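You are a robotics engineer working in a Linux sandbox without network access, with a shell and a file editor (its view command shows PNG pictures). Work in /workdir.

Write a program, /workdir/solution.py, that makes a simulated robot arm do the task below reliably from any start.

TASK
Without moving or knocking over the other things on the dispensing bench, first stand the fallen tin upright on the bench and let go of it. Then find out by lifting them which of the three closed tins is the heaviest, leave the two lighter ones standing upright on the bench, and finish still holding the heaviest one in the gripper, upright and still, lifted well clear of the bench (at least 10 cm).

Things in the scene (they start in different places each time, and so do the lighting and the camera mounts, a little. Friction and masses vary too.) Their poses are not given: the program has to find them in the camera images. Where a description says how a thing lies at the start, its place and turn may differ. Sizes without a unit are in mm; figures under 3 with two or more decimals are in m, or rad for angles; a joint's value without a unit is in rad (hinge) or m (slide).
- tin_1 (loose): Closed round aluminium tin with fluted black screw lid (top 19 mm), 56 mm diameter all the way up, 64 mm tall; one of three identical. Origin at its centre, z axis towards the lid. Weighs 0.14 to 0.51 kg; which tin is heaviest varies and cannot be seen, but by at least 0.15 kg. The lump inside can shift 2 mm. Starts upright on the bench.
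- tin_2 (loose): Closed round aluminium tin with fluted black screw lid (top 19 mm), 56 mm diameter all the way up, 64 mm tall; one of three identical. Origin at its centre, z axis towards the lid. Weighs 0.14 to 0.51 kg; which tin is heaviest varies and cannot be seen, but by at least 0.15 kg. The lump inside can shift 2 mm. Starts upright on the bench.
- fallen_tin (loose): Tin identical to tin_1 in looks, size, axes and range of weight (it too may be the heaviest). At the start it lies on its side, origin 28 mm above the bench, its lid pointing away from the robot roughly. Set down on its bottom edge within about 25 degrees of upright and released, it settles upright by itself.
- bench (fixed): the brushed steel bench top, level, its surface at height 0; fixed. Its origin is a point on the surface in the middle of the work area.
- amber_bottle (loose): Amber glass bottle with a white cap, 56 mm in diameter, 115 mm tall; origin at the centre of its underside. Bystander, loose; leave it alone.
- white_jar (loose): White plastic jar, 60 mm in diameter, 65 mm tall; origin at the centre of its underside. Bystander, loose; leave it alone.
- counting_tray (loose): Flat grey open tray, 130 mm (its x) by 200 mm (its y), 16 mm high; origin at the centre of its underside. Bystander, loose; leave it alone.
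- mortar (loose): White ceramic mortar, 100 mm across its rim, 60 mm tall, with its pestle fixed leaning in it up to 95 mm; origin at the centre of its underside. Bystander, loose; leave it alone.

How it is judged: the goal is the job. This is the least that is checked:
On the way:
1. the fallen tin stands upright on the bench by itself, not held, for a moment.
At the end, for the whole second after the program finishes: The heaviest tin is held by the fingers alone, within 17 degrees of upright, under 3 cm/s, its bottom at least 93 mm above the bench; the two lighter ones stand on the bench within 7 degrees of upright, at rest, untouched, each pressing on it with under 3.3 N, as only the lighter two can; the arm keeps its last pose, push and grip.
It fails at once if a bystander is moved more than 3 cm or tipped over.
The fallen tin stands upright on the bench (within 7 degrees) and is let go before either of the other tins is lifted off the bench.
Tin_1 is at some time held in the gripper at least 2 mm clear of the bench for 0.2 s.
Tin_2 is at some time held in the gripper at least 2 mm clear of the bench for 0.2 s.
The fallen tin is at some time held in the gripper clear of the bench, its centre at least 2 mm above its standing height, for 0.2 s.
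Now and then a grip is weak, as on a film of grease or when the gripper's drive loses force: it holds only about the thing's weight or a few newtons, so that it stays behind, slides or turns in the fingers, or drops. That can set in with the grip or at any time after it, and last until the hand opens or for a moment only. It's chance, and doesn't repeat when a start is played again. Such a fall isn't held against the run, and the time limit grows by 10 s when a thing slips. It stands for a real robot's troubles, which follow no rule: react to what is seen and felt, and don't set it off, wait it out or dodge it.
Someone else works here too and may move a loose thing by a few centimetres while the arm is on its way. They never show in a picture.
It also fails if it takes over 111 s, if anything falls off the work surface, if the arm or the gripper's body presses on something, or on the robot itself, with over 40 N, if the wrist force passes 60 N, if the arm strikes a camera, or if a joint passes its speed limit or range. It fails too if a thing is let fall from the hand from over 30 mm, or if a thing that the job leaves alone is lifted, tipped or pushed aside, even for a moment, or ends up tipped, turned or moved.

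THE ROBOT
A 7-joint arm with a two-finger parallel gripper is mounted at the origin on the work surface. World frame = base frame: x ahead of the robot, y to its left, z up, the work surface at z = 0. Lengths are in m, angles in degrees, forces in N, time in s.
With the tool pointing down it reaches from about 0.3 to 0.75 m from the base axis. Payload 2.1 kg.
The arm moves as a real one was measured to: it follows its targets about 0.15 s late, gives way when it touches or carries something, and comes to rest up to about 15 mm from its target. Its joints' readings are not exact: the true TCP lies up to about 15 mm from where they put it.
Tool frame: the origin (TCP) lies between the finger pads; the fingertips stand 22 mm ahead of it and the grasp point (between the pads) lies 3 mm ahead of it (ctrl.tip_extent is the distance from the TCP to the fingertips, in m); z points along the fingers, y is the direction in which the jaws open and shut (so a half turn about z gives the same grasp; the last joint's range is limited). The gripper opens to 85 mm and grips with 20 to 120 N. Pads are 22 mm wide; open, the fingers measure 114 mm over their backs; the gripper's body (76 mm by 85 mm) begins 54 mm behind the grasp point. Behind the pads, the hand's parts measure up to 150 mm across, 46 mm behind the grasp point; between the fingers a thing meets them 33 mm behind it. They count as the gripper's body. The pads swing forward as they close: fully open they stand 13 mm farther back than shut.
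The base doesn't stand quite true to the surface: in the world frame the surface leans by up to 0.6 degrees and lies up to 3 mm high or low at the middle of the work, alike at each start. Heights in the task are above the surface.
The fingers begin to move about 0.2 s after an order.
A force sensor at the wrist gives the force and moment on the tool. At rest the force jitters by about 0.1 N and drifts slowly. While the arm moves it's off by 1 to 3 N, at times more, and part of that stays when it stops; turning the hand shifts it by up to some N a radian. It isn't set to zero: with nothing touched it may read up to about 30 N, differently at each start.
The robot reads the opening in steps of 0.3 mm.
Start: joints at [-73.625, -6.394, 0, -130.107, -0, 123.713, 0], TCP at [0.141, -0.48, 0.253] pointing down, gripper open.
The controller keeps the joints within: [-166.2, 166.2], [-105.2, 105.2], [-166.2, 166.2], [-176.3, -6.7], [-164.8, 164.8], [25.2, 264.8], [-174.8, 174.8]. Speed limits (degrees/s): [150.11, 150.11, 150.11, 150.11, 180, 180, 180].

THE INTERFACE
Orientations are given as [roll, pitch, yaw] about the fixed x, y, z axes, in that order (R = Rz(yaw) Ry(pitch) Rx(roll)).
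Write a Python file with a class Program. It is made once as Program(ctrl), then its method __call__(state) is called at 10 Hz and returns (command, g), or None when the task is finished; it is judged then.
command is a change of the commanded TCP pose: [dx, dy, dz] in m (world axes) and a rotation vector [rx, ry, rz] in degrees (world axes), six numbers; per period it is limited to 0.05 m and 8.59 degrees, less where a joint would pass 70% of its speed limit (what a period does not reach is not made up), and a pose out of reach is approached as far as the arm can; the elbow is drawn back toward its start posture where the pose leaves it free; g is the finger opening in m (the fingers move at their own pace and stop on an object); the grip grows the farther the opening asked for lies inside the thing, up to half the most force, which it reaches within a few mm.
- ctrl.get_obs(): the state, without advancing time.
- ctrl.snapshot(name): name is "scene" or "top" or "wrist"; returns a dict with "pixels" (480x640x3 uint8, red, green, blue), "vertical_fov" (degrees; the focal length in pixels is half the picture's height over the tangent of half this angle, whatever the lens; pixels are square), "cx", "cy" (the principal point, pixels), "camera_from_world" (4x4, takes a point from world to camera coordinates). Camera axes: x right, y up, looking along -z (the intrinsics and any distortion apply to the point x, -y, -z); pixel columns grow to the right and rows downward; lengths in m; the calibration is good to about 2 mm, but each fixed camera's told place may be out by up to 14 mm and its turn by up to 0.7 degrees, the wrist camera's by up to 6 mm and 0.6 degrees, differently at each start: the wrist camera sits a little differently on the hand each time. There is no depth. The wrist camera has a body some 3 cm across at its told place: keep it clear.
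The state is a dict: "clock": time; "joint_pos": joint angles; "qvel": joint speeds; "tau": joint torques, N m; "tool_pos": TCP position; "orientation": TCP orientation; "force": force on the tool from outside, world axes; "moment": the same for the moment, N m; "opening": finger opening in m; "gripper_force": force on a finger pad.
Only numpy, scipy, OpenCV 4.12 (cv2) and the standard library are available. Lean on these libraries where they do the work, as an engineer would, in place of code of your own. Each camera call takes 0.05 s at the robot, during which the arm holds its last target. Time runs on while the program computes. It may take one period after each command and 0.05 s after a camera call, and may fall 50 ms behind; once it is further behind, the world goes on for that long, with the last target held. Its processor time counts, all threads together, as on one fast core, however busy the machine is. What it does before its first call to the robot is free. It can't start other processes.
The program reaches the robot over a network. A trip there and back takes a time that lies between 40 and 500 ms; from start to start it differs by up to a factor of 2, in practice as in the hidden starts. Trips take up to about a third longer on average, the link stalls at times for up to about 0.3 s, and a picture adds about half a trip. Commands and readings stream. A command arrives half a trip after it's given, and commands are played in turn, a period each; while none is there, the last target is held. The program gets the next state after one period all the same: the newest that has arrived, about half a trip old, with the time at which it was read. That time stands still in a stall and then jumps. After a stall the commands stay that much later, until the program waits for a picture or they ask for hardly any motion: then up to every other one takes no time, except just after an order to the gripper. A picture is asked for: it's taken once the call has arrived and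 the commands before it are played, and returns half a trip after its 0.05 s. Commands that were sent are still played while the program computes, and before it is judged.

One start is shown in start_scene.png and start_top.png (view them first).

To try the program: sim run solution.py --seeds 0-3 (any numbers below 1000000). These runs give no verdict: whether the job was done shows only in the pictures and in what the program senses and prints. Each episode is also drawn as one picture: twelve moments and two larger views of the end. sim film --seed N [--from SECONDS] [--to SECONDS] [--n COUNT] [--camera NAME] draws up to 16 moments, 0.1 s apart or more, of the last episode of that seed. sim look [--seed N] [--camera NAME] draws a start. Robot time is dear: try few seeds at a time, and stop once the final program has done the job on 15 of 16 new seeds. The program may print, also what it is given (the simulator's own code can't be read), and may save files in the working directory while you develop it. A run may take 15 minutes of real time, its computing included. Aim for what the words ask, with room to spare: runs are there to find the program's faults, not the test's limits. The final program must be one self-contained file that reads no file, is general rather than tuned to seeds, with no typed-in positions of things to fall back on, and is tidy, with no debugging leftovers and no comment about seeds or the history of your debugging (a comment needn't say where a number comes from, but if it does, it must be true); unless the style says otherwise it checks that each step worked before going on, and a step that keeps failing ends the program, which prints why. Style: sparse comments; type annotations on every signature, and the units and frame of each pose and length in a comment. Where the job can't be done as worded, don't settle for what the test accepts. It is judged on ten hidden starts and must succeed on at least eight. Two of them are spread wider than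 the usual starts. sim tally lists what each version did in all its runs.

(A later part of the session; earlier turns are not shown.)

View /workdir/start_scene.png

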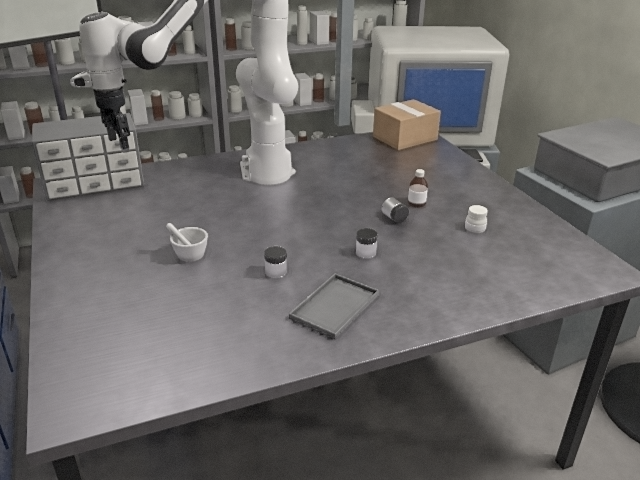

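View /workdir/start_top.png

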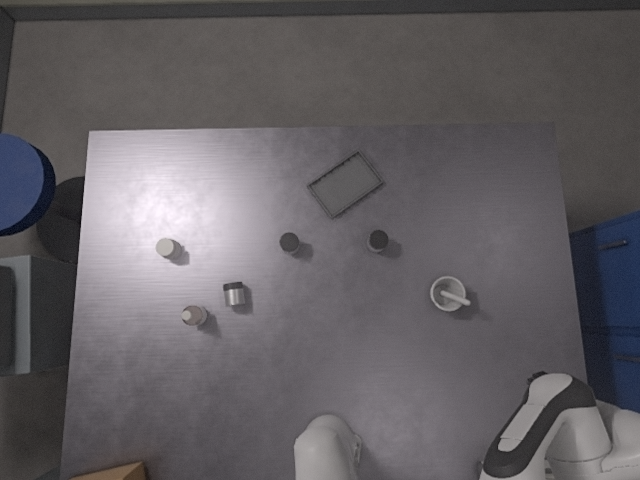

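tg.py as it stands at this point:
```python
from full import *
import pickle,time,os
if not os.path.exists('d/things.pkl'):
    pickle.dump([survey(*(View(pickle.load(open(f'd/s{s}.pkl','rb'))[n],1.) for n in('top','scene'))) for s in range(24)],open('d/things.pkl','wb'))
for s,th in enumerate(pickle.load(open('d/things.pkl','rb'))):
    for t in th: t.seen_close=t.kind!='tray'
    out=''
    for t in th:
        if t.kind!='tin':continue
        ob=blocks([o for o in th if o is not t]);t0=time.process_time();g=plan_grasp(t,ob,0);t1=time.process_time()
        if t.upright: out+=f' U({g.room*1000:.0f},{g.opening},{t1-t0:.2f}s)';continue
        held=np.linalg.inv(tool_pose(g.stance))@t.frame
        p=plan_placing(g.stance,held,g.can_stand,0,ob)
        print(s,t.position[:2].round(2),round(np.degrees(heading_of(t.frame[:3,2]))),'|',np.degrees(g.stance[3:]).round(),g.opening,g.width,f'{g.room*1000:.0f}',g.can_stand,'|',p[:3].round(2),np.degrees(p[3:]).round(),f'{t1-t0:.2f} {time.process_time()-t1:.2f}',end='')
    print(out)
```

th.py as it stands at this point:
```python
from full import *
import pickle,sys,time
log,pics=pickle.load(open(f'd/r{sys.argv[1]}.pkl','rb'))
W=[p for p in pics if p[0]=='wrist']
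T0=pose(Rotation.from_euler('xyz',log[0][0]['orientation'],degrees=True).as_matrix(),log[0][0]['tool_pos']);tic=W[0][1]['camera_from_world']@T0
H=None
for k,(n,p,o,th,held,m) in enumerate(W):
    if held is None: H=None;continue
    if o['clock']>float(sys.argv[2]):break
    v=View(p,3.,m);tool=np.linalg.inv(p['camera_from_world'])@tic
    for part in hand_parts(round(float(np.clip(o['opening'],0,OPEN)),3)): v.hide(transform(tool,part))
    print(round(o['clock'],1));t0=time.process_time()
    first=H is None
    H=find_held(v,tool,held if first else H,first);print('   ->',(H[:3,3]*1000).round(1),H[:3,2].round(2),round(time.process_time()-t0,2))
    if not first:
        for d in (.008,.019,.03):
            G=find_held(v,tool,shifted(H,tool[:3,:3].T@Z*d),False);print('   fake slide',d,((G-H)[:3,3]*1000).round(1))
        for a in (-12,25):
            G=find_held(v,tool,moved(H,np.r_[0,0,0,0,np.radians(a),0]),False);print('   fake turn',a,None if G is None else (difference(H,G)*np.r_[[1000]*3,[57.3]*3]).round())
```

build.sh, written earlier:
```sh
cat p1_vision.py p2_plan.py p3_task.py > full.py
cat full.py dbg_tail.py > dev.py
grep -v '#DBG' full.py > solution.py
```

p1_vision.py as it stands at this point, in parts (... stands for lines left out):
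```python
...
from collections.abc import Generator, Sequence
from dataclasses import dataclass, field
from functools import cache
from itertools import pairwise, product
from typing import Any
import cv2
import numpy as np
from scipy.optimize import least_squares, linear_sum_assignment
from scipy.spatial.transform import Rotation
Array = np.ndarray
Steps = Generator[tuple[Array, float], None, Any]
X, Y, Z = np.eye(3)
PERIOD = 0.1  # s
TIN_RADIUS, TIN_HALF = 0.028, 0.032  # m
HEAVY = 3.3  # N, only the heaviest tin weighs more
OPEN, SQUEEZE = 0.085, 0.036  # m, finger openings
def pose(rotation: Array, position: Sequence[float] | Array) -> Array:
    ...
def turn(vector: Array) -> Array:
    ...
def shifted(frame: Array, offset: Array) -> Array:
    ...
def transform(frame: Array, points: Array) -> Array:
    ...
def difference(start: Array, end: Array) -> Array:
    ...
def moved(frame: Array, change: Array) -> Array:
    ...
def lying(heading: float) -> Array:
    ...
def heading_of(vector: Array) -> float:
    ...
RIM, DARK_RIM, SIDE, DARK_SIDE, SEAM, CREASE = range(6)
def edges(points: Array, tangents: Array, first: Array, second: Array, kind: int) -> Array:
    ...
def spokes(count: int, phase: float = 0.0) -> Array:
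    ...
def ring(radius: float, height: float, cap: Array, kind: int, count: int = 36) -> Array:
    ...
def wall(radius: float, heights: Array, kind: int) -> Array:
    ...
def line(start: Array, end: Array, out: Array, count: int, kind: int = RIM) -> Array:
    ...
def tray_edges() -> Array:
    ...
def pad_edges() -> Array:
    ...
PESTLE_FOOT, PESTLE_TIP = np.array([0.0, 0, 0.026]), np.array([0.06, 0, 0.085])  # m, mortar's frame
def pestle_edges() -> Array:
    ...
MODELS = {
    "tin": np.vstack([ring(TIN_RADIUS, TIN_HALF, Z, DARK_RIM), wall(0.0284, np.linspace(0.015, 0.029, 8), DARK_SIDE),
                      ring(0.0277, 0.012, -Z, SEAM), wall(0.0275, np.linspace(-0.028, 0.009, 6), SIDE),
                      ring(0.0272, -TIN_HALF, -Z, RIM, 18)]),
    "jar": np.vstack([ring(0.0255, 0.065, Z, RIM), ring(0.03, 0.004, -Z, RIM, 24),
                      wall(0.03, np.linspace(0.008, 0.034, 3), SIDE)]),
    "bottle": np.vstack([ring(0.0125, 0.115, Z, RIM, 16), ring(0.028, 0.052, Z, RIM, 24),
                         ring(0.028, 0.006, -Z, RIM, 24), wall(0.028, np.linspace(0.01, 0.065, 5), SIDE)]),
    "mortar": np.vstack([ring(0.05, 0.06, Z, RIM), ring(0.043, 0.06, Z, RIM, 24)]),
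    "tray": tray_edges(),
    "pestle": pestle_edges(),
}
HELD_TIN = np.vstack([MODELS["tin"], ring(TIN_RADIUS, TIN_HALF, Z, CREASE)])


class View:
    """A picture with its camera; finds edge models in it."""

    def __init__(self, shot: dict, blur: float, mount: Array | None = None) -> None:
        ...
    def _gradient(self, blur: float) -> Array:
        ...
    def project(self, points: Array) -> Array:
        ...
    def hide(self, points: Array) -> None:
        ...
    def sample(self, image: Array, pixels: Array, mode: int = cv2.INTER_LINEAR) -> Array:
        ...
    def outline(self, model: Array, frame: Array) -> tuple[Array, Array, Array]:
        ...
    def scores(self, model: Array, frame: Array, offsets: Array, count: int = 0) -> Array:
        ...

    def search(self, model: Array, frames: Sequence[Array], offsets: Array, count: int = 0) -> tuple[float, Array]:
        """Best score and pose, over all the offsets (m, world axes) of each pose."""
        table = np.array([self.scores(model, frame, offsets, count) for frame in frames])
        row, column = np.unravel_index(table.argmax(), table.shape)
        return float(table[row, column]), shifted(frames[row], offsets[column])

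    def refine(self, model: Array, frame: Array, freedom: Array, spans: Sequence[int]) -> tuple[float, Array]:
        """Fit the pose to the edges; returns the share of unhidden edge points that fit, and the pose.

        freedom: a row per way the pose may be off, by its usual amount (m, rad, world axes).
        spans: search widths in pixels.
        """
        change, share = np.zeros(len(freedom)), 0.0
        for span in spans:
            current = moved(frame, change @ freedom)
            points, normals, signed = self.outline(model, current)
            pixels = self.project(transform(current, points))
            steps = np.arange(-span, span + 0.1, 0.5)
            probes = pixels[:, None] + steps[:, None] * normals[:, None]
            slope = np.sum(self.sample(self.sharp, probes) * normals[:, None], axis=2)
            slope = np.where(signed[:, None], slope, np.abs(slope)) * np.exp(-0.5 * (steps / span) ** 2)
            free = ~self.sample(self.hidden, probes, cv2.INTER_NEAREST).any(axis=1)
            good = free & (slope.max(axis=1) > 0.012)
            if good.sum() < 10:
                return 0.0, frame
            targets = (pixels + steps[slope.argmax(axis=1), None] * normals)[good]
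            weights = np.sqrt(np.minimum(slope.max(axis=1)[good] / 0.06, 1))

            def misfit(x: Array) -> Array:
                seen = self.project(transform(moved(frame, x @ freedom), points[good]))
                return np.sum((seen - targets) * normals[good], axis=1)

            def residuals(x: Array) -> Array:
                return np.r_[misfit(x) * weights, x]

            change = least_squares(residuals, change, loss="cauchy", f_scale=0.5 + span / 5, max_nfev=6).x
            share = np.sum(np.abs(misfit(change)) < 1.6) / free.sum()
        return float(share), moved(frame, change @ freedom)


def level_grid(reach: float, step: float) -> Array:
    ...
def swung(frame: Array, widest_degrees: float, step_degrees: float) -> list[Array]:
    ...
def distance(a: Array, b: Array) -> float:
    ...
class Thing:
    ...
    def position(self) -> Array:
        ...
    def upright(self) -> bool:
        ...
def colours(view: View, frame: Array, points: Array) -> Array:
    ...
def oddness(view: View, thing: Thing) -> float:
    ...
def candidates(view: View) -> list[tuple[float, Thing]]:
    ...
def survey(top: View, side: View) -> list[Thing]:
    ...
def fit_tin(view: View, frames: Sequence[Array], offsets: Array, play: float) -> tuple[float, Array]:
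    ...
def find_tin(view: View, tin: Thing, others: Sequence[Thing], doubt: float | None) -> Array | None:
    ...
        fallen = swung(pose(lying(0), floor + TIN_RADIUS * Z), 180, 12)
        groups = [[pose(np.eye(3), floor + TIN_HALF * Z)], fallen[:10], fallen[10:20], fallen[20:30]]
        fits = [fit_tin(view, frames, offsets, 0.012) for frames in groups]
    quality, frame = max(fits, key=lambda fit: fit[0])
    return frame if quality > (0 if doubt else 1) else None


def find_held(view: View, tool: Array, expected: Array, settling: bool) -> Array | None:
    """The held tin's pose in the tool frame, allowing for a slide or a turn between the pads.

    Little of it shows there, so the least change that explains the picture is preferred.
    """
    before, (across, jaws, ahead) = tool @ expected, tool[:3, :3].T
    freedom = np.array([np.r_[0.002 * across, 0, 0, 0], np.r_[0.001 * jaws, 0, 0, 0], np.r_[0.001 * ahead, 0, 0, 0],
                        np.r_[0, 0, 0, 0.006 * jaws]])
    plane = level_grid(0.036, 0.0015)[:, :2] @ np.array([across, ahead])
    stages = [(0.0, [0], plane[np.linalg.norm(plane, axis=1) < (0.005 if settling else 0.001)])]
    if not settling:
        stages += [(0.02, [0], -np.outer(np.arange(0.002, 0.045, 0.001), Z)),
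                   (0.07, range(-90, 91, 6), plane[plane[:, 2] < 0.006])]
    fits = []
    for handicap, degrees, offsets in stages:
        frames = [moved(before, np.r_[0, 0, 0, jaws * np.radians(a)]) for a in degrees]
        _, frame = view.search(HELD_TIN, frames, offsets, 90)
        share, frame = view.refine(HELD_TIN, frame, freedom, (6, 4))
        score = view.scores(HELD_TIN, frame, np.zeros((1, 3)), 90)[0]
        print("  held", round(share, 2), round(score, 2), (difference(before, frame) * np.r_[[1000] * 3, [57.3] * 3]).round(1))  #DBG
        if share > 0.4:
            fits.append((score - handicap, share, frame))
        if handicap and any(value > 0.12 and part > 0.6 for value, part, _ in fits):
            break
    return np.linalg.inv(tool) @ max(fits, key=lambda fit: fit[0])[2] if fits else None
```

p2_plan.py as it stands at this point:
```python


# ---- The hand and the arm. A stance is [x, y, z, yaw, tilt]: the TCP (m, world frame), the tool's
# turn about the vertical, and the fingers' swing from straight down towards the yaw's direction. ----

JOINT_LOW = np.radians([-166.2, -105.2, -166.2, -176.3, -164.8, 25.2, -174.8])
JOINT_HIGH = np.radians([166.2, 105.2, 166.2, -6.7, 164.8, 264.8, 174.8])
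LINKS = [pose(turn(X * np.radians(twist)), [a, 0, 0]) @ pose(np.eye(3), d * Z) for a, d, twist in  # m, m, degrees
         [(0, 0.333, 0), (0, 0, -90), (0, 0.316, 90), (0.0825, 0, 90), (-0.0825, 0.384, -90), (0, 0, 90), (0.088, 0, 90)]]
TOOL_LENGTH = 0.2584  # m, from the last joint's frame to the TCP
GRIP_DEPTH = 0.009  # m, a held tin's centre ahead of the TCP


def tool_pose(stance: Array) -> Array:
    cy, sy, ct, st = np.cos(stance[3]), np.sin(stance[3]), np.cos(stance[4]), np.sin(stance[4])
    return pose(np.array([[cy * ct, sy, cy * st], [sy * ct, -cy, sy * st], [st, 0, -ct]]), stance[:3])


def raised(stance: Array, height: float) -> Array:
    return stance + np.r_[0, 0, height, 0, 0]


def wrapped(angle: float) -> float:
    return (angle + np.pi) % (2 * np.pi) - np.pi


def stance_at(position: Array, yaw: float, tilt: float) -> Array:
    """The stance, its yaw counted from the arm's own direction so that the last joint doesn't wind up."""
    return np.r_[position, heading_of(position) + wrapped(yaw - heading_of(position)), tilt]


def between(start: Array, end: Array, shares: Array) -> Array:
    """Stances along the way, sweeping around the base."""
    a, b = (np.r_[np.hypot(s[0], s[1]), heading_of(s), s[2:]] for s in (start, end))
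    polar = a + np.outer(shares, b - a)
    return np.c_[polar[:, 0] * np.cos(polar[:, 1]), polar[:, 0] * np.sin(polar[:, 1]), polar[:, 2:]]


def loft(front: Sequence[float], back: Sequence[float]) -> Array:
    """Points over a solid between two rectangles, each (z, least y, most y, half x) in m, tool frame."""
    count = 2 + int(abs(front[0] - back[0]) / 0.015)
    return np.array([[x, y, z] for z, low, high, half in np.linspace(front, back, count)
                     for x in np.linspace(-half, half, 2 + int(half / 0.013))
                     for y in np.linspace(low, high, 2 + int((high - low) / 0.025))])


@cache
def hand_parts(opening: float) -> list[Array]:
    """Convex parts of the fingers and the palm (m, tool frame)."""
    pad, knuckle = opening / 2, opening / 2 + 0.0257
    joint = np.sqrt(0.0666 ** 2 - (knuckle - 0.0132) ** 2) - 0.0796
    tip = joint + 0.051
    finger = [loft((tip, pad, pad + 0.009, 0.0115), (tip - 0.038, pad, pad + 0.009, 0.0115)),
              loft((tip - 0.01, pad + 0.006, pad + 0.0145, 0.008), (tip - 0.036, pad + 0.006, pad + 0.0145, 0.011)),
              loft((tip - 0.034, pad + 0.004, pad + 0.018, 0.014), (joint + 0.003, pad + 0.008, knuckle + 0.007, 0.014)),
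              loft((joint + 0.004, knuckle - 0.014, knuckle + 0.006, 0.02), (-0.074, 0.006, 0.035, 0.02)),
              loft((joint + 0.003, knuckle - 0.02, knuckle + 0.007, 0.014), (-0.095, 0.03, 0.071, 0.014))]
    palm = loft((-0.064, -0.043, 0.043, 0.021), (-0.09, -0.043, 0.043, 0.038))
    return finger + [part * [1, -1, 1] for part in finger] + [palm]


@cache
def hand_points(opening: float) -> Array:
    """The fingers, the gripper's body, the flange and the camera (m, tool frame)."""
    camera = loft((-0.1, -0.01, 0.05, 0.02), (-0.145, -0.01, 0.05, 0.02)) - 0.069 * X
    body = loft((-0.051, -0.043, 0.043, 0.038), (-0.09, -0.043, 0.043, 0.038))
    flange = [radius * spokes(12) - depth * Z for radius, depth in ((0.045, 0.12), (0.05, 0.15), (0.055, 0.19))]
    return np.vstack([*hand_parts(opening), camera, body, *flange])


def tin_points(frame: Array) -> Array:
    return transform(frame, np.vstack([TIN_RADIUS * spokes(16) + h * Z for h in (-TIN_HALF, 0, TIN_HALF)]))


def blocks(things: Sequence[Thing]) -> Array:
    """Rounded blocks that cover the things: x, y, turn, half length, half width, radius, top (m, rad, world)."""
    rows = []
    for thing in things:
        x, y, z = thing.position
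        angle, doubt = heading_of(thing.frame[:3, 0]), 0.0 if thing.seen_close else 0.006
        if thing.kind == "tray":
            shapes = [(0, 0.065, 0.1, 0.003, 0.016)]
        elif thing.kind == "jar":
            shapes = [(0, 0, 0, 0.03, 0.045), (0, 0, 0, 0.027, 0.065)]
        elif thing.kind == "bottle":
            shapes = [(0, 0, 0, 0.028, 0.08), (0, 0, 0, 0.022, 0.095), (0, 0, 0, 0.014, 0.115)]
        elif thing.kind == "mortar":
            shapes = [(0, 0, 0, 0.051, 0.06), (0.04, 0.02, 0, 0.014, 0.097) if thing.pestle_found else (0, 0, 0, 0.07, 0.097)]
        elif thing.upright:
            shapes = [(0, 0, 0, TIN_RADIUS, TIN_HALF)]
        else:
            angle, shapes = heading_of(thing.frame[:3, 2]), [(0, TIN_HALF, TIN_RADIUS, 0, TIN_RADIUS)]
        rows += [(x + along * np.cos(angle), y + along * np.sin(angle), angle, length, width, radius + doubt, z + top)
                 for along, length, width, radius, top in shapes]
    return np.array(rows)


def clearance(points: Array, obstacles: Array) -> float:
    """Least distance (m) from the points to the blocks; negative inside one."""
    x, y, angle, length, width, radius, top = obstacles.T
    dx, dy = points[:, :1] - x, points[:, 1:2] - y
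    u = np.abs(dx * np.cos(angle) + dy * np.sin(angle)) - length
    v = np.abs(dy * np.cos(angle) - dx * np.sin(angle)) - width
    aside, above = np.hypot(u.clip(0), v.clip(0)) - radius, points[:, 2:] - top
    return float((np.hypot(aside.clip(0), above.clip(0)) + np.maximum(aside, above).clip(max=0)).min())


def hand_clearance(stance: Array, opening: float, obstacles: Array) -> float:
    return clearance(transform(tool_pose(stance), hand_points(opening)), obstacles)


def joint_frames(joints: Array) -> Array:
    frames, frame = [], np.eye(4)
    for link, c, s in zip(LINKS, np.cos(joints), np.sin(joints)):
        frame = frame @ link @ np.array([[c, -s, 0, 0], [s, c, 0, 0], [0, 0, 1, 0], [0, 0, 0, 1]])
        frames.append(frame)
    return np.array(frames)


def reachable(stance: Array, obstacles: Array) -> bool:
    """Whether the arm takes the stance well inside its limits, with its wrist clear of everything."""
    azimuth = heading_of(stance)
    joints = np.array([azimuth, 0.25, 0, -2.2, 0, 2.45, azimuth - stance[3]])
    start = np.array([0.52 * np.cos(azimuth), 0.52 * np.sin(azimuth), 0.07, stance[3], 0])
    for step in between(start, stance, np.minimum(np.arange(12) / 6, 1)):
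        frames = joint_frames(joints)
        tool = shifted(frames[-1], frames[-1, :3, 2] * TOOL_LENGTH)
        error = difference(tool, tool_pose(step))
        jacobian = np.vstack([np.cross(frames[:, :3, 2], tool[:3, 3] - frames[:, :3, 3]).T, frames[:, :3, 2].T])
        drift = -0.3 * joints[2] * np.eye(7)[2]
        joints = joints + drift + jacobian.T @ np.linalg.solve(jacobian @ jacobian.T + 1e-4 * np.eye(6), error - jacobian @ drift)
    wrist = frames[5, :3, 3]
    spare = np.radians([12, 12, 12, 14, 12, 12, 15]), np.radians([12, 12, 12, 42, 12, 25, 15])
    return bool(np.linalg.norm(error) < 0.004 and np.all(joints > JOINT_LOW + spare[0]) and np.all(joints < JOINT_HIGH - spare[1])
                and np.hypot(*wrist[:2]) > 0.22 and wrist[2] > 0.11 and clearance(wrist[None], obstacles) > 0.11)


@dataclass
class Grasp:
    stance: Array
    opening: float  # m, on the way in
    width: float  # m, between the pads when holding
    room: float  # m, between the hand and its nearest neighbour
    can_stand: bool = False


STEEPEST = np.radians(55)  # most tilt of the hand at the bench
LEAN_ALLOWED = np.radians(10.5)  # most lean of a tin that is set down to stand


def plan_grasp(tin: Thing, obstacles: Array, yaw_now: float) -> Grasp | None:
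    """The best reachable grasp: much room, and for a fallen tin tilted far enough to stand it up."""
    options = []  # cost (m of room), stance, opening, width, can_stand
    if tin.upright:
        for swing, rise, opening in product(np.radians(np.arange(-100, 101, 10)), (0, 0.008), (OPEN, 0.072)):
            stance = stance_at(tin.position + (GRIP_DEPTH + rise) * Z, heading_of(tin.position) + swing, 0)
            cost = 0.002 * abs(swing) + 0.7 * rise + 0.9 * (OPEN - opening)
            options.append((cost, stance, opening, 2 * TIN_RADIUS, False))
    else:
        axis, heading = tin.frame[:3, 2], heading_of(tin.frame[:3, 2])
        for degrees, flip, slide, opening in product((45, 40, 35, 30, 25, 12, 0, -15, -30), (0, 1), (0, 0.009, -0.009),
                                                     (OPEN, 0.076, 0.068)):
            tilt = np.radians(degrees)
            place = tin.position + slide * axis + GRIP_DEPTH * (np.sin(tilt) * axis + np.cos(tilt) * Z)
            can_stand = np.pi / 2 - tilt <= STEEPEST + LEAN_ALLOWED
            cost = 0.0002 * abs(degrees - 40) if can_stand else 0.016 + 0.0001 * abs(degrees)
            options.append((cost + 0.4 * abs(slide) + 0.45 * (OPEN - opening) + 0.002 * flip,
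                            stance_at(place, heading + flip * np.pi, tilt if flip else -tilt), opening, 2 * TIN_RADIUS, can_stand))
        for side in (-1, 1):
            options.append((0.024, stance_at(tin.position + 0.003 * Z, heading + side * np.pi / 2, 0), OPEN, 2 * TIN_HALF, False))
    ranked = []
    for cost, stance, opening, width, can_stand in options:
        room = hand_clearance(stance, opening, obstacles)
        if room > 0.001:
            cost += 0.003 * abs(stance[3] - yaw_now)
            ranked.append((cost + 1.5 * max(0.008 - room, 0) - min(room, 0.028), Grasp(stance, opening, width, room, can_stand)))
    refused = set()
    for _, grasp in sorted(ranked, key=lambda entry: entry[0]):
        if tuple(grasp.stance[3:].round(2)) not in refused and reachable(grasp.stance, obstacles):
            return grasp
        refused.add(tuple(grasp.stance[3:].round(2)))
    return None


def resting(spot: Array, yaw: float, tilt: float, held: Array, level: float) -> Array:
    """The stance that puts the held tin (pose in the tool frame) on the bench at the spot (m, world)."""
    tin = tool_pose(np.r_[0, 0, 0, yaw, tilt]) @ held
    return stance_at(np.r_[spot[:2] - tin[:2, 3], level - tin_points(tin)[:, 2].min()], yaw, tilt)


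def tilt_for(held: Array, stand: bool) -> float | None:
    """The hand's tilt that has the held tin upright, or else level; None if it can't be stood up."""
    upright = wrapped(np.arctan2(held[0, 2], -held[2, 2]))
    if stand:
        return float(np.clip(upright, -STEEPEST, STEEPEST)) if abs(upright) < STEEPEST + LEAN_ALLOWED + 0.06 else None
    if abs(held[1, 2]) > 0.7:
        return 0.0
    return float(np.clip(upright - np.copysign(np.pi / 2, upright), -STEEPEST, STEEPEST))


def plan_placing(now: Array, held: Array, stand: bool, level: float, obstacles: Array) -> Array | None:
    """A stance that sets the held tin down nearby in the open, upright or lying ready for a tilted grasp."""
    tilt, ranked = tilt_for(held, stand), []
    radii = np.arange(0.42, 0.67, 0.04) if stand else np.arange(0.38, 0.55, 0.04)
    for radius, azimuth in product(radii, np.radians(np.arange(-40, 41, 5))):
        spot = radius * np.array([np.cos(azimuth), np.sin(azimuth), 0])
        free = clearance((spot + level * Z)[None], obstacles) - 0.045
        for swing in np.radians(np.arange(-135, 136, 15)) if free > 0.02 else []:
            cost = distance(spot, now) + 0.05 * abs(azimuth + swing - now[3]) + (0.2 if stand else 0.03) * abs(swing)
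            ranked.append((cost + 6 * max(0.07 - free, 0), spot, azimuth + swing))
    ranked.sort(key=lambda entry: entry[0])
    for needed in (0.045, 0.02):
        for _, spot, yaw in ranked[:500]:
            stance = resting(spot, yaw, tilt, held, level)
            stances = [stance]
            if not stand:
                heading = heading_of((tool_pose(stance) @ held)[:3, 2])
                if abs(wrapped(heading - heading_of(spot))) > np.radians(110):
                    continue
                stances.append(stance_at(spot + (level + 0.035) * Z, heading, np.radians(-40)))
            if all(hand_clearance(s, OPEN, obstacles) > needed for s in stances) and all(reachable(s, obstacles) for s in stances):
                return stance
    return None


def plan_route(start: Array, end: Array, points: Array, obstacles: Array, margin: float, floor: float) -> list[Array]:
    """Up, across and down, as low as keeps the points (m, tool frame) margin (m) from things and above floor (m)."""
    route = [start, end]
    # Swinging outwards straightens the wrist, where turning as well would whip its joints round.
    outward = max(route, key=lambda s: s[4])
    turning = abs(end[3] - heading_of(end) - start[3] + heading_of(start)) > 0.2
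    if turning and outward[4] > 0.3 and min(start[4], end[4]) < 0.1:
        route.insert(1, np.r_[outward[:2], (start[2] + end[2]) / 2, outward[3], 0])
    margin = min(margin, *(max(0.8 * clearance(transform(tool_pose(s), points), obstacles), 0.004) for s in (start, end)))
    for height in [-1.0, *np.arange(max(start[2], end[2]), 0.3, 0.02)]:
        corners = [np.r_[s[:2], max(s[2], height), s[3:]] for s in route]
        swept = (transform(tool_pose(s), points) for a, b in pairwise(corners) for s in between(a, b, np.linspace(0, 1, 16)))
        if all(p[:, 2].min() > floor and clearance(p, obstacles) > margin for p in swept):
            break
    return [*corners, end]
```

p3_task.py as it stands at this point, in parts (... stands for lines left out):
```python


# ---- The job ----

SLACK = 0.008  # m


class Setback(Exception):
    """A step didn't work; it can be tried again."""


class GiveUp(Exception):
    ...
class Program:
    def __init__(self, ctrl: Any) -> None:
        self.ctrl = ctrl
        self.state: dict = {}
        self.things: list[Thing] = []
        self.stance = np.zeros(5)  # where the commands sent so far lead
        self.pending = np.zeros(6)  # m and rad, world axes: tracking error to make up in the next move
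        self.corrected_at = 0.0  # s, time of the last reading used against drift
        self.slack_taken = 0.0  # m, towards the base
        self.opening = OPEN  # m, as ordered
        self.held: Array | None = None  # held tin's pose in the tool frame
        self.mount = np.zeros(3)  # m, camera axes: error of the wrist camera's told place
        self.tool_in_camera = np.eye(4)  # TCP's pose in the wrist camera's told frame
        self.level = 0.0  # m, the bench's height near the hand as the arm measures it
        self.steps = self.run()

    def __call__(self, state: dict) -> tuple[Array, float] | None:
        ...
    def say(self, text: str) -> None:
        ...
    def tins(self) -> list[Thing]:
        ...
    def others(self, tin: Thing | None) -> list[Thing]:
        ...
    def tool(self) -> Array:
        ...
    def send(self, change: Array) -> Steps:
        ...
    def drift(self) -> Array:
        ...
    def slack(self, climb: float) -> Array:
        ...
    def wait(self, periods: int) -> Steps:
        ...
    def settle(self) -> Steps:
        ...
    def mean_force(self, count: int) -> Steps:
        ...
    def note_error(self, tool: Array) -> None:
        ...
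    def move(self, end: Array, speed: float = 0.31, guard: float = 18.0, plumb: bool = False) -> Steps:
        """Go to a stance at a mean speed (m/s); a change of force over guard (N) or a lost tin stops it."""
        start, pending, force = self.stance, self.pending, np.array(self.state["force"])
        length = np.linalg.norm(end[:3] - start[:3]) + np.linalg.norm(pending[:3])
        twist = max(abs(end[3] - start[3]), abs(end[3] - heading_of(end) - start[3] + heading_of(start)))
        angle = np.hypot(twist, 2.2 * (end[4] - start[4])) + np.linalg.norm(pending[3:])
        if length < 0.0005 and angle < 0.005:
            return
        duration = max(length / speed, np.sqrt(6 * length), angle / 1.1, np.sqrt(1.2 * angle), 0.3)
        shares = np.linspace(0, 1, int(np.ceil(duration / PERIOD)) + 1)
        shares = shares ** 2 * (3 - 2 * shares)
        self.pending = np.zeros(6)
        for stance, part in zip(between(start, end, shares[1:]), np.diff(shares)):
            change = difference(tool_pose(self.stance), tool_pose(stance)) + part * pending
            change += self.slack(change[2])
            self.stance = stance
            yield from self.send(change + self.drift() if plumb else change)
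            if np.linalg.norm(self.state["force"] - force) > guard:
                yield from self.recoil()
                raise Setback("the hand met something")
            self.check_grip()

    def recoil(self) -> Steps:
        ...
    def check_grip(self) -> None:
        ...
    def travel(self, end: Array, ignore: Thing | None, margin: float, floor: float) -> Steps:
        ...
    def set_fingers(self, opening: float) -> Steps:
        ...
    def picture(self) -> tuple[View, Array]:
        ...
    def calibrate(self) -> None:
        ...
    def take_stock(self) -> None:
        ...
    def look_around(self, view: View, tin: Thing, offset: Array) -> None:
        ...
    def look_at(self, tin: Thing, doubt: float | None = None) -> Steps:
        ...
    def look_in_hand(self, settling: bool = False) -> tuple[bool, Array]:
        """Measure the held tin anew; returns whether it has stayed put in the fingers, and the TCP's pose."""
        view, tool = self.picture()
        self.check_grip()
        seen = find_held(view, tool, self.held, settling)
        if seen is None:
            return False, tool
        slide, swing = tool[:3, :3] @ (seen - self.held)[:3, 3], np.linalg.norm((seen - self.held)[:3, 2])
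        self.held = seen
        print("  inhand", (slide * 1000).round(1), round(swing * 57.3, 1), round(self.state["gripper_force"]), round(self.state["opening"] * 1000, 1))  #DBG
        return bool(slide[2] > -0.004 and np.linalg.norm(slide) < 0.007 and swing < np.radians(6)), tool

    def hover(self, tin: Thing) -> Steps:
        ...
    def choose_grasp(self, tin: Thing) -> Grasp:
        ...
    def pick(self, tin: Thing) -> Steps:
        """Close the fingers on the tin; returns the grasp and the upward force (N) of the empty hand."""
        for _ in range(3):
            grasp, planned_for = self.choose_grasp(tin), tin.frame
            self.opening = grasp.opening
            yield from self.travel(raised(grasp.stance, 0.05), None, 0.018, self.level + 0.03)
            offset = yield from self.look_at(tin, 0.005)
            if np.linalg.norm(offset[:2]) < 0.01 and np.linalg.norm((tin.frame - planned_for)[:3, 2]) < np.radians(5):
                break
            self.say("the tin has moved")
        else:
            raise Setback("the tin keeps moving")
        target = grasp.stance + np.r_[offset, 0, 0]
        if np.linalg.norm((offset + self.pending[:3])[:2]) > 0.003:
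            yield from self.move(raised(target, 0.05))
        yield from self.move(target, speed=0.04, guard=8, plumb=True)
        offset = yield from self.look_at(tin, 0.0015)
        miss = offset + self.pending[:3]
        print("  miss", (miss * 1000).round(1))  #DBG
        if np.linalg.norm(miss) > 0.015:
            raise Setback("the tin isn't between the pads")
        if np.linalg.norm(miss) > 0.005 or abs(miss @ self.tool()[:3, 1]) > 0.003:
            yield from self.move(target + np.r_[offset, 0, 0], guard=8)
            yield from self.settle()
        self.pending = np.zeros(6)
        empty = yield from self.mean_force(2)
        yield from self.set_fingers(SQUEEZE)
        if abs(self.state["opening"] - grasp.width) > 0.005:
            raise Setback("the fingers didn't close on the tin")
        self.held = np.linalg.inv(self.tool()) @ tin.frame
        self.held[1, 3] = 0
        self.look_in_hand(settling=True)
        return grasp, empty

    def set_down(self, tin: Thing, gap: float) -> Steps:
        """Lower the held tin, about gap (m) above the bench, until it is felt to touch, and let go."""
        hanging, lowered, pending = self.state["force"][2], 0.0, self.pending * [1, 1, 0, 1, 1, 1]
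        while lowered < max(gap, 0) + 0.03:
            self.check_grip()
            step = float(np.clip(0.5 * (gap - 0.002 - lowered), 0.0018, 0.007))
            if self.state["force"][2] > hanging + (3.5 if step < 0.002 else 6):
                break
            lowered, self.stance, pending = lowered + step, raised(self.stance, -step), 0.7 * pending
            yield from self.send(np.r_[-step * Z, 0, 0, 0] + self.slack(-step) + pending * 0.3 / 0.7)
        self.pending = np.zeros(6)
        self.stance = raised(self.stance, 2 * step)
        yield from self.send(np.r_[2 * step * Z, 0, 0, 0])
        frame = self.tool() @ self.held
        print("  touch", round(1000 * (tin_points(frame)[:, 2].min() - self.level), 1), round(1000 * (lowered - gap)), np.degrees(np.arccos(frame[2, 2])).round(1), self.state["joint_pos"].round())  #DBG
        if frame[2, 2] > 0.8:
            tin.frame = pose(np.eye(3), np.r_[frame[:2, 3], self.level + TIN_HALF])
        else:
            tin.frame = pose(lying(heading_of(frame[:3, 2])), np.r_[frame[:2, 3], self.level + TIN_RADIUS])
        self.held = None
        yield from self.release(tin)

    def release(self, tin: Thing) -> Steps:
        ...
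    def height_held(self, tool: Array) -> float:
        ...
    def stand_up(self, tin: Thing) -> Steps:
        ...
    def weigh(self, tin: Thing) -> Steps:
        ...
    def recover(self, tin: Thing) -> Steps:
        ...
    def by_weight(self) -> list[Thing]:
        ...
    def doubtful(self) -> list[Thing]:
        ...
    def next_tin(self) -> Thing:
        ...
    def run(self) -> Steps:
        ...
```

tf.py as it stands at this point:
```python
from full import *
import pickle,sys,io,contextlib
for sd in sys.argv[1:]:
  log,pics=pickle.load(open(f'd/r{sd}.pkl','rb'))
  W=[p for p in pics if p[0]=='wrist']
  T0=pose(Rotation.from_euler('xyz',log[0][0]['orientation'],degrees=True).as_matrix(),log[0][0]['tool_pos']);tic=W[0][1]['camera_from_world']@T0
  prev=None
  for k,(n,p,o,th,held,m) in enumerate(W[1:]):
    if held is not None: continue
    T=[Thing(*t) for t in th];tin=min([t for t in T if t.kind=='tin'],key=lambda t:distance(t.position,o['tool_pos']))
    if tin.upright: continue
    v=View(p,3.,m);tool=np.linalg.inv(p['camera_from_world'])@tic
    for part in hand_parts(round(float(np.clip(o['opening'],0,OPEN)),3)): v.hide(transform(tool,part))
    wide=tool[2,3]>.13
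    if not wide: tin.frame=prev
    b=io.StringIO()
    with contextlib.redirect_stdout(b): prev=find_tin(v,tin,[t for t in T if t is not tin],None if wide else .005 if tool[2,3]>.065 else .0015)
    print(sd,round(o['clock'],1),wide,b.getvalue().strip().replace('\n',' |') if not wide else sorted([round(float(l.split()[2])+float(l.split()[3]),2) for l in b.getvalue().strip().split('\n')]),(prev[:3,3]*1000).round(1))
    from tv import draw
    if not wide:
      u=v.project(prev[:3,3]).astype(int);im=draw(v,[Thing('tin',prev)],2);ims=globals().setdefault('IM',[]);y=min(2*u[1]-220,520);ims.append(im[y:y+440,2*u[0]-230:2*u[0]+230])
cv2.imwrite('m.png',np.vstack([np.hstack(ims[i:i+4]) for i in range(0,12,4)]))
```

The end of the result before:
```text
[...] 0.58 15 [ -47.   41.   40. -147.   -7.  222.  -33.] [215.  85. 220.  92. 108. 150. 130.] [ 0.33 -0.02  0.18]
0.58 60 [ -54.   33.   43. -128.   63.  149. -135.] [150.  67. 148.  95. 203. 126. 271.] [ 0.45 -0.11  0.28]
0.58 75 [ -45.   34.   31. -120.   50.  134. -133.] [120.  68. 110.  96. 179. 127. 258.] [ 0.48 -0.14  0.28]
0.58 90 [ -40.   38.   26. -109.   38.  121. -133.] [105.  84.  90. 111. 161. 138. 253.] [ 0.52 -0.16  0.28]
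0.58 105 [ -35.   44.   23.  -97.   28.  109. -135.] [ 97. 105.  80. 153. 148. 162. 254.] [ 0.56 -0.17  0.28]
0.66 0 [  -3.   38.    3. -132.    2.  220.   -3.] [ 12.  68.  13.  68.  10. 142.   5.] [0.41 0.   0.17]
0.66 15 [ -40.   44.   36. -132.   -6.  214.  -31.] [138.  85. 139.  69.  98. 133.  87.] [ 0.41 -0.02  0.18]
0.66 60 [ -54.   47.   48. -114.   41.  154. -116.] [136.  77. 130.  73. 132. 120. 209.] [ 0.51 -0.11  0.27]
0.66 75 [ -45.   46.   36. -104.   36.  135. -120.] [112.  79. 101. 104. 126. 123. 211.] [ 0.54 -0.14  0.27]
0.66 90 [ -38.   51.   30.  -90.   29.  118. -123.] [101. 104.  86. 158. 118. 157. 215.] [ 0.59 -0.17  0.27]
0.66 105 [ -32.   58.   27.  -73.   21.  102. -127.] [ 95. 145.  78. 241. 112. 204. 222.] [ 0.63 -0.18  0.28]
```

```bash
cd /workdir; python3 - <<'E'
def sub(s,a,b,n=1):
    assert s.count(a)>=1,a
    return s.replace(a,b)
s=open('p1_vision.py').read()
s=sub(s,"ring(TIN_RADIUS, TIN_HALF, Z, CREASE)])","ring(TIN_RADIUS, TIN_HALF, Z, CREASE), ring(0.0277, 0.012, -Z, SEAM, 90)])")
s=sub(s,'''    def refine(self''','''    def probe(self, pixels: Array, normals: Array, signed: Array, span: int) -> tuple[Array, Array]:
        """Offset (pixels) and strength of the best edge along each normal; the strength is -1 where hidden."""
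        steps = np.arange(-span, span + 0.1, 0.5)
        probes = pixels[:, None] + steps[:, None] * normals[:, None]
        slope = np.sum(self.sample(self.sharp, probes) * normals[:, None], axis=2)
        slope = np.where(signed[:, None], slope, np.abs(slope)) * np.exp(-0.5 * (steps / span) ** 2)
        hidden = self.sample(self.hidden, probes, cv2.INTER_NEAREST).any(axis=1)
        return steps[slope.argmax(axis=1)], np.where(hidden, -1, slope.max(axis=1).clip(0))

    def refine(self''')
i=s.index('            steps = np.arange(-span');j=s.index('            def misfit')
s=s[:i]+'''            offsets, strength = self.probe(pixels, normals, signed, span)
            good = strength > 0.012
            if good.sum() < 10:
                return 0.0, frame
            targets = (pixels + offsets[:, None] * normals)[good]
            weights = np.sqrt(np.minimum(strength[good] / 0.06, 1))

'''+s[j:]
s=sub(s,"/ free.sum()","/ np.sum(strength >= 0)")
s=sub(s,"def find_held(",'''def lid_unmoved(before: View, after: View, frame: Array) -> bool:
    """Whether the clear edges of the held tin's lid (its pose in the earlier picture) are on the same pixels."""
    points, normals, signed = before.outline(HELD_TIN, frame)
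    pixels = before.project(transform(frame, points))
    (old, old_strength), (new, new_strength) = (view.probe(pixels, normals, signed, 6) for view in (before, after))
    clear = signed & (old_strength > 0.03) & (new_strength >= 0)
    same = (np.abs(new - old) <= 2) & (new_strength > 0.3 * old_strength)
    print("  same", clear.sum(), same[clear].mean().round(2))  #DBG
    return bool(clear.sum() >= 10 and same[clear].mean() > 0.75)


def find_held(''')
open('p1_vision.py','w').write(s)

s=open('p2_plan.py').read()
i=s.index('def reachable');j=s.index('    spare = ')
s=s[:i]+'''def follow(joints: Array, stances: Array) -> tuple[Array, float]:
    """Predicted joint angles (rad) at each of the closely spaced stances, and the error left at the last."""
    path = []
    for stance in np.repeat(stances, 2, axis=0):
        frames = joint_frames(joints)
        tool = shifted(frames[-1], frames[-1, :3, 2] * TOOL_LENGTH)
        error = difference(tool, tool_pose(stance))
        jacobian = np.vstack([np.cross(frames[:, :3, 2], tool[:3, 3] - frames[:, :3, 3]).T, frames[:, :3, 2].T])
        elbow = -0.05 * joints[2] * np.eye(7)[2]
        joints = joints + elbow + jacobian.T @ np.linalg.solve(jacobian @ jacobian.T + 1e-4 * np.eye(6), error - jacobian @ elbow)
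        path.append(joints)
    return np.array(path[1::2]), float(np.linalg.norm(error))


def reachable(stance: Array, obstacles: Array) -> bool:
    """Whether the arm takes the stance well inside its limits, with its wrist clear of everything."""
    azimuth = heading_of(stance)
    start = np.array([0.52 * np.cos(azimuth), 0.52 * np.sin(azimuth), 0.07, stance[3], 0])
    path, error = follow(np.array([azimuth, 0.25, 0, -2.2, 0, 2.45, azimuth - stance[3]]),
                         between(start, stance, np.minimum(np.arange(9) / 7, 1)))
    joints, wrist = path[-1], joint_frames(path[-1])[5, :3, 3]
'''+s[j:]
s=sub(s,"np.linalg.norm(error) < 0.004","error < 0.004")
s=sub(s,"LINKS =","JOINT_SPEED = 0.62 * np.radians([150, 150, 150, 150, 180, 180, 180])  # rad/s, the most that is planned for\nLINKS =")
i=s.index('    radii = np.arange');j=s.index('    ranked.sort(')
s=s[:i]+'''    # An outward swing is made in the arm's own plane and well out, or else to the side: clear of the wrist's singularity.
    if tilt > 0.3:
        choices = [(r, 0) for r in (0.57, 0.6, 0.63, 0.66, 0.69)] + list(product((0.48, 0.54, 0.6), (-90, -75, 75, 90)))
    else:
        choices = list(product(np.arange(0.38, 0.55, 0.04), range(-135, 136, 15)))
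    for (radius, degrees), azimuth in product(choices, np.radians(np.arange(-42, 43, 3 if tilt > 0.3 else 6))):
        spot, swing = radius * np.array([np.cos(azimuth), np.sin(azimuth), 0]), np.radians(degrees)
        free = clearance((spot + level * Z)[None], obstacles) - TIN_RADIUS
        if free > 0.03:
            cost = distance(spot, now) + 0.05 * abs(azimuth + swing - now[3]) + (0.3 if tilt > 0.3 else 0.03) * abs(swing)
            ranked.append((cost + 5 * max(0.08 - free, 0), spot, azimuth + swing))
'''+s[j:]
s=sub(s,"+ heading_of(start)) > 0.2","+ heading_of(start)) > 0.08")
open('p2_plan.py','w').write(s)

s=open('p3_task.py').read()
i=s.index('        twist = max');j=s.index('        shares = np.linspace')
s=s[:i]+'''        angle = np.linalg.norm(end[3:] - start[3:]) + np.linalg.norm(pending[3:])
        if length < 0.0005 and angle < 0.005:
            return
        duration = max(length / speed, np.sqrt(6 * length), angle / 1.1, np.sqrt(1.2 * angle), 0.3)
        if angle > 0.2:
            path, _ = follow(np.radians(self.state["joint_pos"]), between(start, end, np.r_[0, 0, np.linspace(0, 1, 13)]))
            duration = max(duration, min(1.5 * 12 * np.max(np.abs(np.diff(path[2:], axis=0)) / JOINT_SPEED), 4.5))
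'''+s[j:]
s=sub(s,'''        self.pending = np.zeros(6)
        for stance, part''','''        self.pending, pressed = np.zeros(6), set()
        for stance, part''')
s=sub(s,'''            if np.linalg.norm(self.state["force"] - force) > guard:
''','''            pressed = pressed | {self.state["clock"]} if np.linalg.norm(self.state["force"] - force) > guard else set()
            # Fingers that tighten on a tin give a jolt of one reading.
            if len(pressed) > (self.held is not None):
''')
s=sub(s,'''        if np.linalg.norm((offset + self.pending[:3])[:2]) > 0.003:
            yield from self.move(raised(target, 0.05))
        yield from self.move(target, speed=0.04, guard=8, plumb=True)
''','''        if abs((offset + self.pending[:3]) @ self.tool()[:3, 1]) > 0.003:
            yield from self.move(raised(target, 0.05))
        else:
            self.pending[:2] *= 0.5
        self.pending[2] -= SINK_SHORT
        yield from self.move(target, speed=0.04, guard=8, plumb=True)
''')
s=sub(s,"SLACK = 0.008  # m","SLACK, SINK_SHORT = 0.007, 0.003  # m: friction's outward throw, and how far it stops a descent short")
s=sub(s,"np.linalg.norm(miss) > 0.005 or abs(miss @ self.tool()[:3, 1]) > 0.003:","np.any(np.abs(miss @ self.tool()[:3, :3]) > [0.005, 0.0035, 0.005]):")
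s=sub(s,"gap - 0.002 - lowered","gap + 0.003 - lowered")
s=sub(s,'''        seen = find_held(view, tool, self.held, settling)
        if seen is None:
            return False, tool
''','''        if not settling and self.grip_view and lid_unmoved(self.grip_view[0], view, self.grip_view[1]):
            return True, tool
        seen = find_held(view, tool, self.held, settling)
        if seen is None:
            self.grip_view = (view, tool @ self.held) if settling else self.grip_view
            return False, tool
        self.grip_view = view, tool @ seen
''')
s=sub(s,"        self.mount = np.zeros(3)","        self.grip_view: tuple[View, Array] | None = None  # a picture of the held tin, and its pose in it\n        self.mount = np.zeros(3)")
open('p3_task.py','w').write(s)
E
sh build.sh; python3 tg.py; cat > th.py <<'E'
from full import *
import pickle,sys,time,io,contextlib
for sd in sys.argv[1:]:
  log,pics=pickle.load(open(f'd/r{sd}.pkl','rb'))
  W=[p for p in pics if p[0]=='wrist']
  T0=pose(Rotation.from_euler('xyz',log[0][0]['orientation'],degrees=True).as_matrix(),log[0][0]['tool_pos']);tic=W[0][1]['camera_from_world']@T0
  H=None
  for k,(n,p,o,th,held,m) in enumerate(W):
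    if held is None: H=None;continue
    v=View(p,3.,m);tool=np.linalg.inv(p['camera_from_world'])@tic
    for part in hand_parts(round(float(np.clip(o['opening'],0,OPEN)),3)): v.hide(transform(tool,part))
    b=io.StringIO()
    with contextlib.redirect_stdout(b):
      if H is None: H=find_held(v,tool,held,True);ref=v,tool@H;continue
      same=lid_unmoved(ref[0],v,ref[1]);G=find_held(v,tool,H,False)
      Fk=[find_held(v,tool,shifted(H,tool[:3,:3].T@Z*d),False) for d in (.008,.02)]
    print(sd,round(o['clock'],1),b.getvalue().split('\n')[0],same,None if G is None else (difference(H,G)*np.r_[[1000]*3,[57.3]*3]).round(),[None if F is None else round(1000*np.linalg.norm((F-H)[:3,3])) for F in Fk])
E
python3 th.py 0 4 6 7 13 15 24 25 26
```

```text
0 [0.51 0.21] -40 | [50.  0.] 0.085 0.064 31 False | [0.4  0.23 0.03] [45.  0.] 0.04 0.05 U(62,0.085,0.02s) U(33,0.085,0.02s)
1 [0.43 0.32] 20 | [ 20. -40.] 0.085 0.056 38 True | [0.46 0.33 0.04] [36. 50.] 0.03 0.02 U(69,0.085,0.02s) U(38,0.085,0.02s)
2 [ 0.55 -0.06] -45 | [-45. -40.] 0.085 0.056 39 True | [ 0.56 -0.    0.04] [-0. 50.] 0.03 0.02 U(53,0.085,0.02s) U(61,0.085,0.02s)
3 [0.35 0.25] 10 | [ 10. -40.] 0.085 0.056 64 True | [0.51 0.23 0.04] [24. 50.] 0.03 0.02 U(82,0.085,0.02s) U(45,0.085,0.02s)
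4 [0.68 0.1 ] 0 | [  0. -12.] 0.085 0.056 29 False | [0.55 0.05 0.04] [ -9. -12.] 0.05 0.05 U(55,0.085,0.02s) U(31,0.085,0.02s)
5 [ 0.36 -0.21] -45 | [-45. -40.] 0.085 0.056 65 True | [ 0.42 -0.38  0.04] [-42.  50.] 0.03 0.02 U(43,0.085,0.02s) U(29,0.085,0.02s)
6 [ 0.55 -0.13] 25 | [25. 30.] 0.085 0.056 29 False | [ 0.56 -0.18  0.04] [-18.  30.] 0.03 0.02 U(32,0.085,0.02s) U(30,0.085,0.02s)
7 [0.44 0.23] -10 | [-10. -25.] 0.085 0.056 28 True | [0.41 0.25 0.03] [-45.  55.] 0.03 0.04 U(43,0.085,0.02s) U(91,0.085,0.02s)
8 [ 0.57 -0.27] -20 | [-20. -30.] 0.085 0.056 72 True | [ 0.57 -0.25  0.04] [-24.  55.] 0.04 0.02 U(171,0.085,0.02s) U(29,0.085,0.02s)
9 [0.68 0.12] -45 | [-45. -30.] 0.085 0.056 60 True | [0.66 0.18 0.04] [15. 55.] 0.05 0.02 U(87,0.085,0.02s) U(58,0.085,0.02s)
10 [0.61 0.15] -10 | [-10. -35.] 0.085 0.056 84 True | [0.59 0.19 0.04] [18. 55.] 0.04 0.02 U(61,0.085,0.02s) U(33,0.085,0.02s)
11 [ 0.34 -0.26] 5 | [  5. -40.] 0.085 0.056 108 True | [ 0.46 -0.33  0.04] [-36.  50.] 0.03 0.02 U(35,0.085,0.02s) U(31,0.085,0.02s)
12 [0.48 0.28] 10 | [ 10. -40.] 0.085 0.056 79 True | [0.49 0.28 0.04] [30. 50.] 0.03 0.02 U(30,0.085,0.02s) U(28,0.085,0.02s)
13 [0.65 0.29] 25 | [-65.   0.] 0.085 0.064 31 False | [0.47 0.27 0.03] [-60.   0.] 0.03 0.05 U(64,0.085,0.02s) U(81,0.085,0.02s)
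14 [0.57 0.25] -15 | [-15. -40.] 0.085 0.056 39 True | [0.58 0.22 0.04] [21. 50.] 0.03 0.02 U(50,0.085,0.02s) U(91,0.085,0.02s)
15 [ 0.5  -0.33] 20 | [-70.   0.] 0.085 0.064 9 False | [ 0.47 -0.27  0.03] [-60.   0.] 0.03 0.05 U(92,0.085,0.02s) U(92,0.085,0.02s)
16 [0.5  0.08] 25 | [ 25. -40.] 0.085 0.056 54 True | [0.54 0.15 0.04] [15. 50.] 0.03 0.02 U(88,0.085,0.02s) U(55,0.085,0.02s)
17 [ 0.39 -0.23] 5 | [  5. -40.] 0.085 0.056 75 True | [ 0.49 -0.28  0.04] [-30.  50.] 0.03 0.02 U(85,0.085,0.02s) U(86,0.085,0.02s)
18 [ 0.44 -0.31] -15 | [-15. -25.] 0.085 0.056 27 True | [0.59 0.03 0.04] [ 3. 55.] 0.03 0.03 U(84,0.085,0.02s) U(49,0.085,0.02s)
19 [0.42 0.29] 0 | [  0. -40.] 0.085 0.056 81 True | [0.47 0.31 0.04] [33. 50.] 0.03 0.02 U(51,0.085,0.02s) U(84,0.085,0.02s)
20 [ 0.4  -0.31] -25 | [-25. -30.] 0.085 0.056 32 True | [ 0.37 -0.31  0.04] [36. 55.] 0.03 0.03 U(74,0.085,0.02s) U(70,0.085,0.02s)
21 [ 0.43 -0.12] -10 | [-10. -40.] 0.085 0.056 75 True | [ 0.51 -0.23  0.04] [-24.  50.] 0.03 0.02 U(62,0.085,0.02s) U(28,0.085,0.02s)
22 [ 0.51 -0.24] -25 | [-25. -40.] 0.085 0.056 34 True | [0.56 0.28 0.04] [27. 50.] 0.03 0.03 U(85,0.085,0.02s) U(68,0.085,0.02s)
23 [ 0.56 -0.09] 0 | [ -0. -40.] 0.085 0.056 34 True | [ 0.55 -0.12  0.04] [-12.  50.] 0.03 0.02 U(34,0.085,0.02s) U(68,0.085,0.02s)
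0 15.3   same 48 0.69 False [ 0. -0.  1. -0.  0. -0.] [2, 20]
0 17.1   same 48 0.65 False [ 0. -0.  0.  0. -0.  0.] [8, 20]
0 32.3   same 47 1.0 True [-0.  0. -0.  0. -0. -0.] [0, 0]
0 37.0   same 47 0.66 False [ 4. -1.  5. -0.  0.  0.] [6, 6]
0 51.0   same 43 1.0 True [-2.  1. -4.  0.  0. -0.] [6, 5]
0 65.0   same 41 1.0 True [-0.  0. -0. -0. -0. -0.] [0, 0]
0 79.5   same 40 1.0 True [-0.  0. -0. -0. -0. -0.] [0, 0]
0 93.8   same 41 1.0 True [-0.  0. -0.  0.  0.  0.] [0, 0]
0 95.9   same 41 1.0 True [-0.  0. -0.  0.  0. -0.] [0, 0]
4 14.5   same 31 1.0 True [-0. -0.  0. -0.  0.  0.] [0, 0]
4 16.5   same 31 0.97 True [ 0. -1.  1. -0.  0. -0.] [1, 1]
4 29.7   same 33 0.97 True [-0.  0.  0.  0.  0.  0.] [2, 0]
4 34.4   same 33 0.94 True [-0.  0. -1.  0.  0. -0.] [1, 1]
4 48.6   same 38 1.0 True [-1.  0. -2.  0. -0.  0.] [7, 2]
4 62.8   same 36 1.0 True [-0.  0. -0. -0. -0. -0.] [4, 1]
4 78.0   same 36 1.0 True [-1.  0. -1.  0. -1. -0.] [6, 1]
4 92.1   same 40 1.0 True [-0.  0. -0.  0. -0.  0.] [7, 0]
4 94.3   same 40 1.0 True [-0. -0. -1. -0.  0. -0.] [1, 1]
6 12.5   same 65 0.95 True [-0.  0. -0. -0. -0. -0.] [0, 0]
6 14.2   same 65 0.97 True [-0.  0. -0.  0.  0.  0.] [1, 1]
6 29.2   same 38 1.0 True [ 0. -0. -0.  0.  0.  0.] [0, 0]
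6 34.3   same 38 0.92 True [-0.  0. -0. -0. -0.  0.] [1, 1]
6 49.5   same 38 1.0 True [-0.  0. -0. -0. -0. -0.] [0, 0]
6 63.7   same 40 1.0 True [-0.  0. -0. -0. -0. -0.] [0, 1]
6 79.2   same 37 1.0 True [-0.  0. -0.  0. -0.  0.] [0, 0]
6 81.4   same 37 1.0 True [-0.  0. -0. -0. -0. -0.] [0, 0]
7 13.2   same 40 1.0 True [0. 0. 0. 0. 0. 0.] [0, 0]
7 18.2   same 40 0.92 True [-33.   0.  30.  -0.  -0.  -0.] [1, 1]
7 31.5   same 39 1.0 True [-0.  0. -0. -0. -0.  0.] [1, 0]
7 44.8   same 38 0.97 True [ 0.  0.  0. -0.  0.  0.] [0, 0]
7 58.3   same 37 1.0 True [-0.  0. -0.  0. -0.  0.] [0, 0]
7 60.3   same 37 1.0 True [ 1.  0. 46. -0.  0. -0.] [0, 0]
13 12.1   same 78 0.9 True [-0.  0. -0. -0. -0.  0.] [0, 0]
13 14.0   same 78 0.9 True [-0. -0. -0. -0. -0. -0.] [0, 0]
13 27.9   same 36 1.0 True [ 0.  0.  0.  0. -0.  0.] [0, 0]
13 32.7   same 36 1.0 True [-0.  0. -0.  0. -0.  0.] [0, 0]
13 48.0   same 40 1.0 True [-0.  0. -0. -0. -0.  0.] [0, 0]
13 61.2   same 39 0.92 True [-0.  0. -0. -0. -0.  0.] [0, 0]
13 75.1   same 40 0.0 False [-5. -0. 25.  0.  0. -0.] [26, 19]
13 75.8   same 40 0.0 False [-5. -0. 25.  0. -0.  0.] [25, 20]
13 88.4   same 36 0.08 False [-1.  0.  2. -0. -0.  0.] [2, 2]
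13 90.5   same 36 0.06 False [-2.  1. 44. -0.  0.  0.] [3, 3]
13 91.2   same 36 0.06 False [-2.  1. 44. -0.  0.  0.] [2, 2]
13 104.6   same 38 0.97 True [-0.  0. -0. -0.  0. -0.] [0, 0]
13 106.6   same 38 0.89 True [-0.  0. -1.  0. -0.  0.] [1, 1]
15 13.6   same 56 0.98 True [ 1. -0.  3.  0. -0.  0.] [3, 1]
15 15.3   same 56 0.98 True [ 0.  0. -0.  0. -0.  0.] [4, 1]
15 36.8   same 36 0.83 True [ 2.  1.  2. -0.  1. -0.] [3, 3]
15 41.3   same 36 0.81 True [-0. -2.  1.  0. -2.  0.] [3, 3]
15 55.4   same 36 0.92 True [-1.  0. -1.  0. -0.  0.] [1, 1]
15 69.3   same 40 1.0 True [-0. -0. -0. -0. -0. -0.] [0, 0]
15 83.1   same 39 1.0 True [-0. -0.  0. -0.  0. -0.] [0, 0]
15 85.0   same 39 0.56 False [-0. -0.  2. -0. -0.  0.] [3, 3]
24 13.0   same 20 0.0 False [27.  2. 27. -0. -3. -0.] [35, 33]
24 25.5   same 36 0.92 True [ 1. -1.  2. -0.  0. -0.] [0, 0]
24 38.7   same 36 1.0 True [-0.  0. -0. -0.  0. -0.] [1, 1]
24 43.5   same 35 1.0 True [ 2.  1. -1. -0.  3. -0.] [2, 2]
24 60.8   same 36 1.0 True [-0.  0. -0.  0. -0. -0.] [0, 0]
24 75.5   same 38 1.0 True [-0.  0. -0. -0. -0.  0.] [1, 1]
24 89.0   same 38 1.0 True [-0.  0. -0. -0. -0. -0.] [6, 0]
24 91.1   same 38 0.95 True [-0.  0. -0.  0. -0. -0.] [7, 0]
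25 12.7   same 40 1.0 True [-0.  0. -0.  0.  0. -0.] [2, 0]
25 17.4   same 40 1.0 True [-1.  0. -1. -0.  0. -0.] [2, 2]
25 32.6   same 38 1.0 True [-0.  0. -0. -0. -0.  0.] [0, 0]
25 46.1   same 39 0.97 True [-1.  0. -0.  0. -1. -0.] [1, 1]
25 60.1   same 39 0.95 True [ 0. -0.  0.  0.  0.  0.] [5, 1]
25 60.9   same 39 0.95 True [ 0. -0.  1.  0. -0. -0.] [7, 1]
25 73.0   same 39 1.0 True [ 0. -0.  0. -0.  0.  0.] [1, 1]
25 75.0   same 39 1.0 True [ 0. -0.  0.  0.  0. -0.] [1, 1]
26 13.5   same 44 0.91 True [-0.  0. -0.  0.  0. -0.] [1, 0]
26 18.4   same 44 0.86 True [-0. -0. -1. -0.  0.  0.] [1, 1]
26 33.9   same 41 0.95 True [-1.  0. -1.  0. -0.  0.] [4, 1]
26 47.4   same 39 1.0 True [-0.  0. -0. -0. -0. -0.] [0, 0]
26 61.4   same 40 1.0 True [-0. -0. -0.  0. -0.  0.] [7, 0]
26 63.5   same 40 1.0 True [-0. -0. -0. -0. -0.  0.] [0, 0]
```

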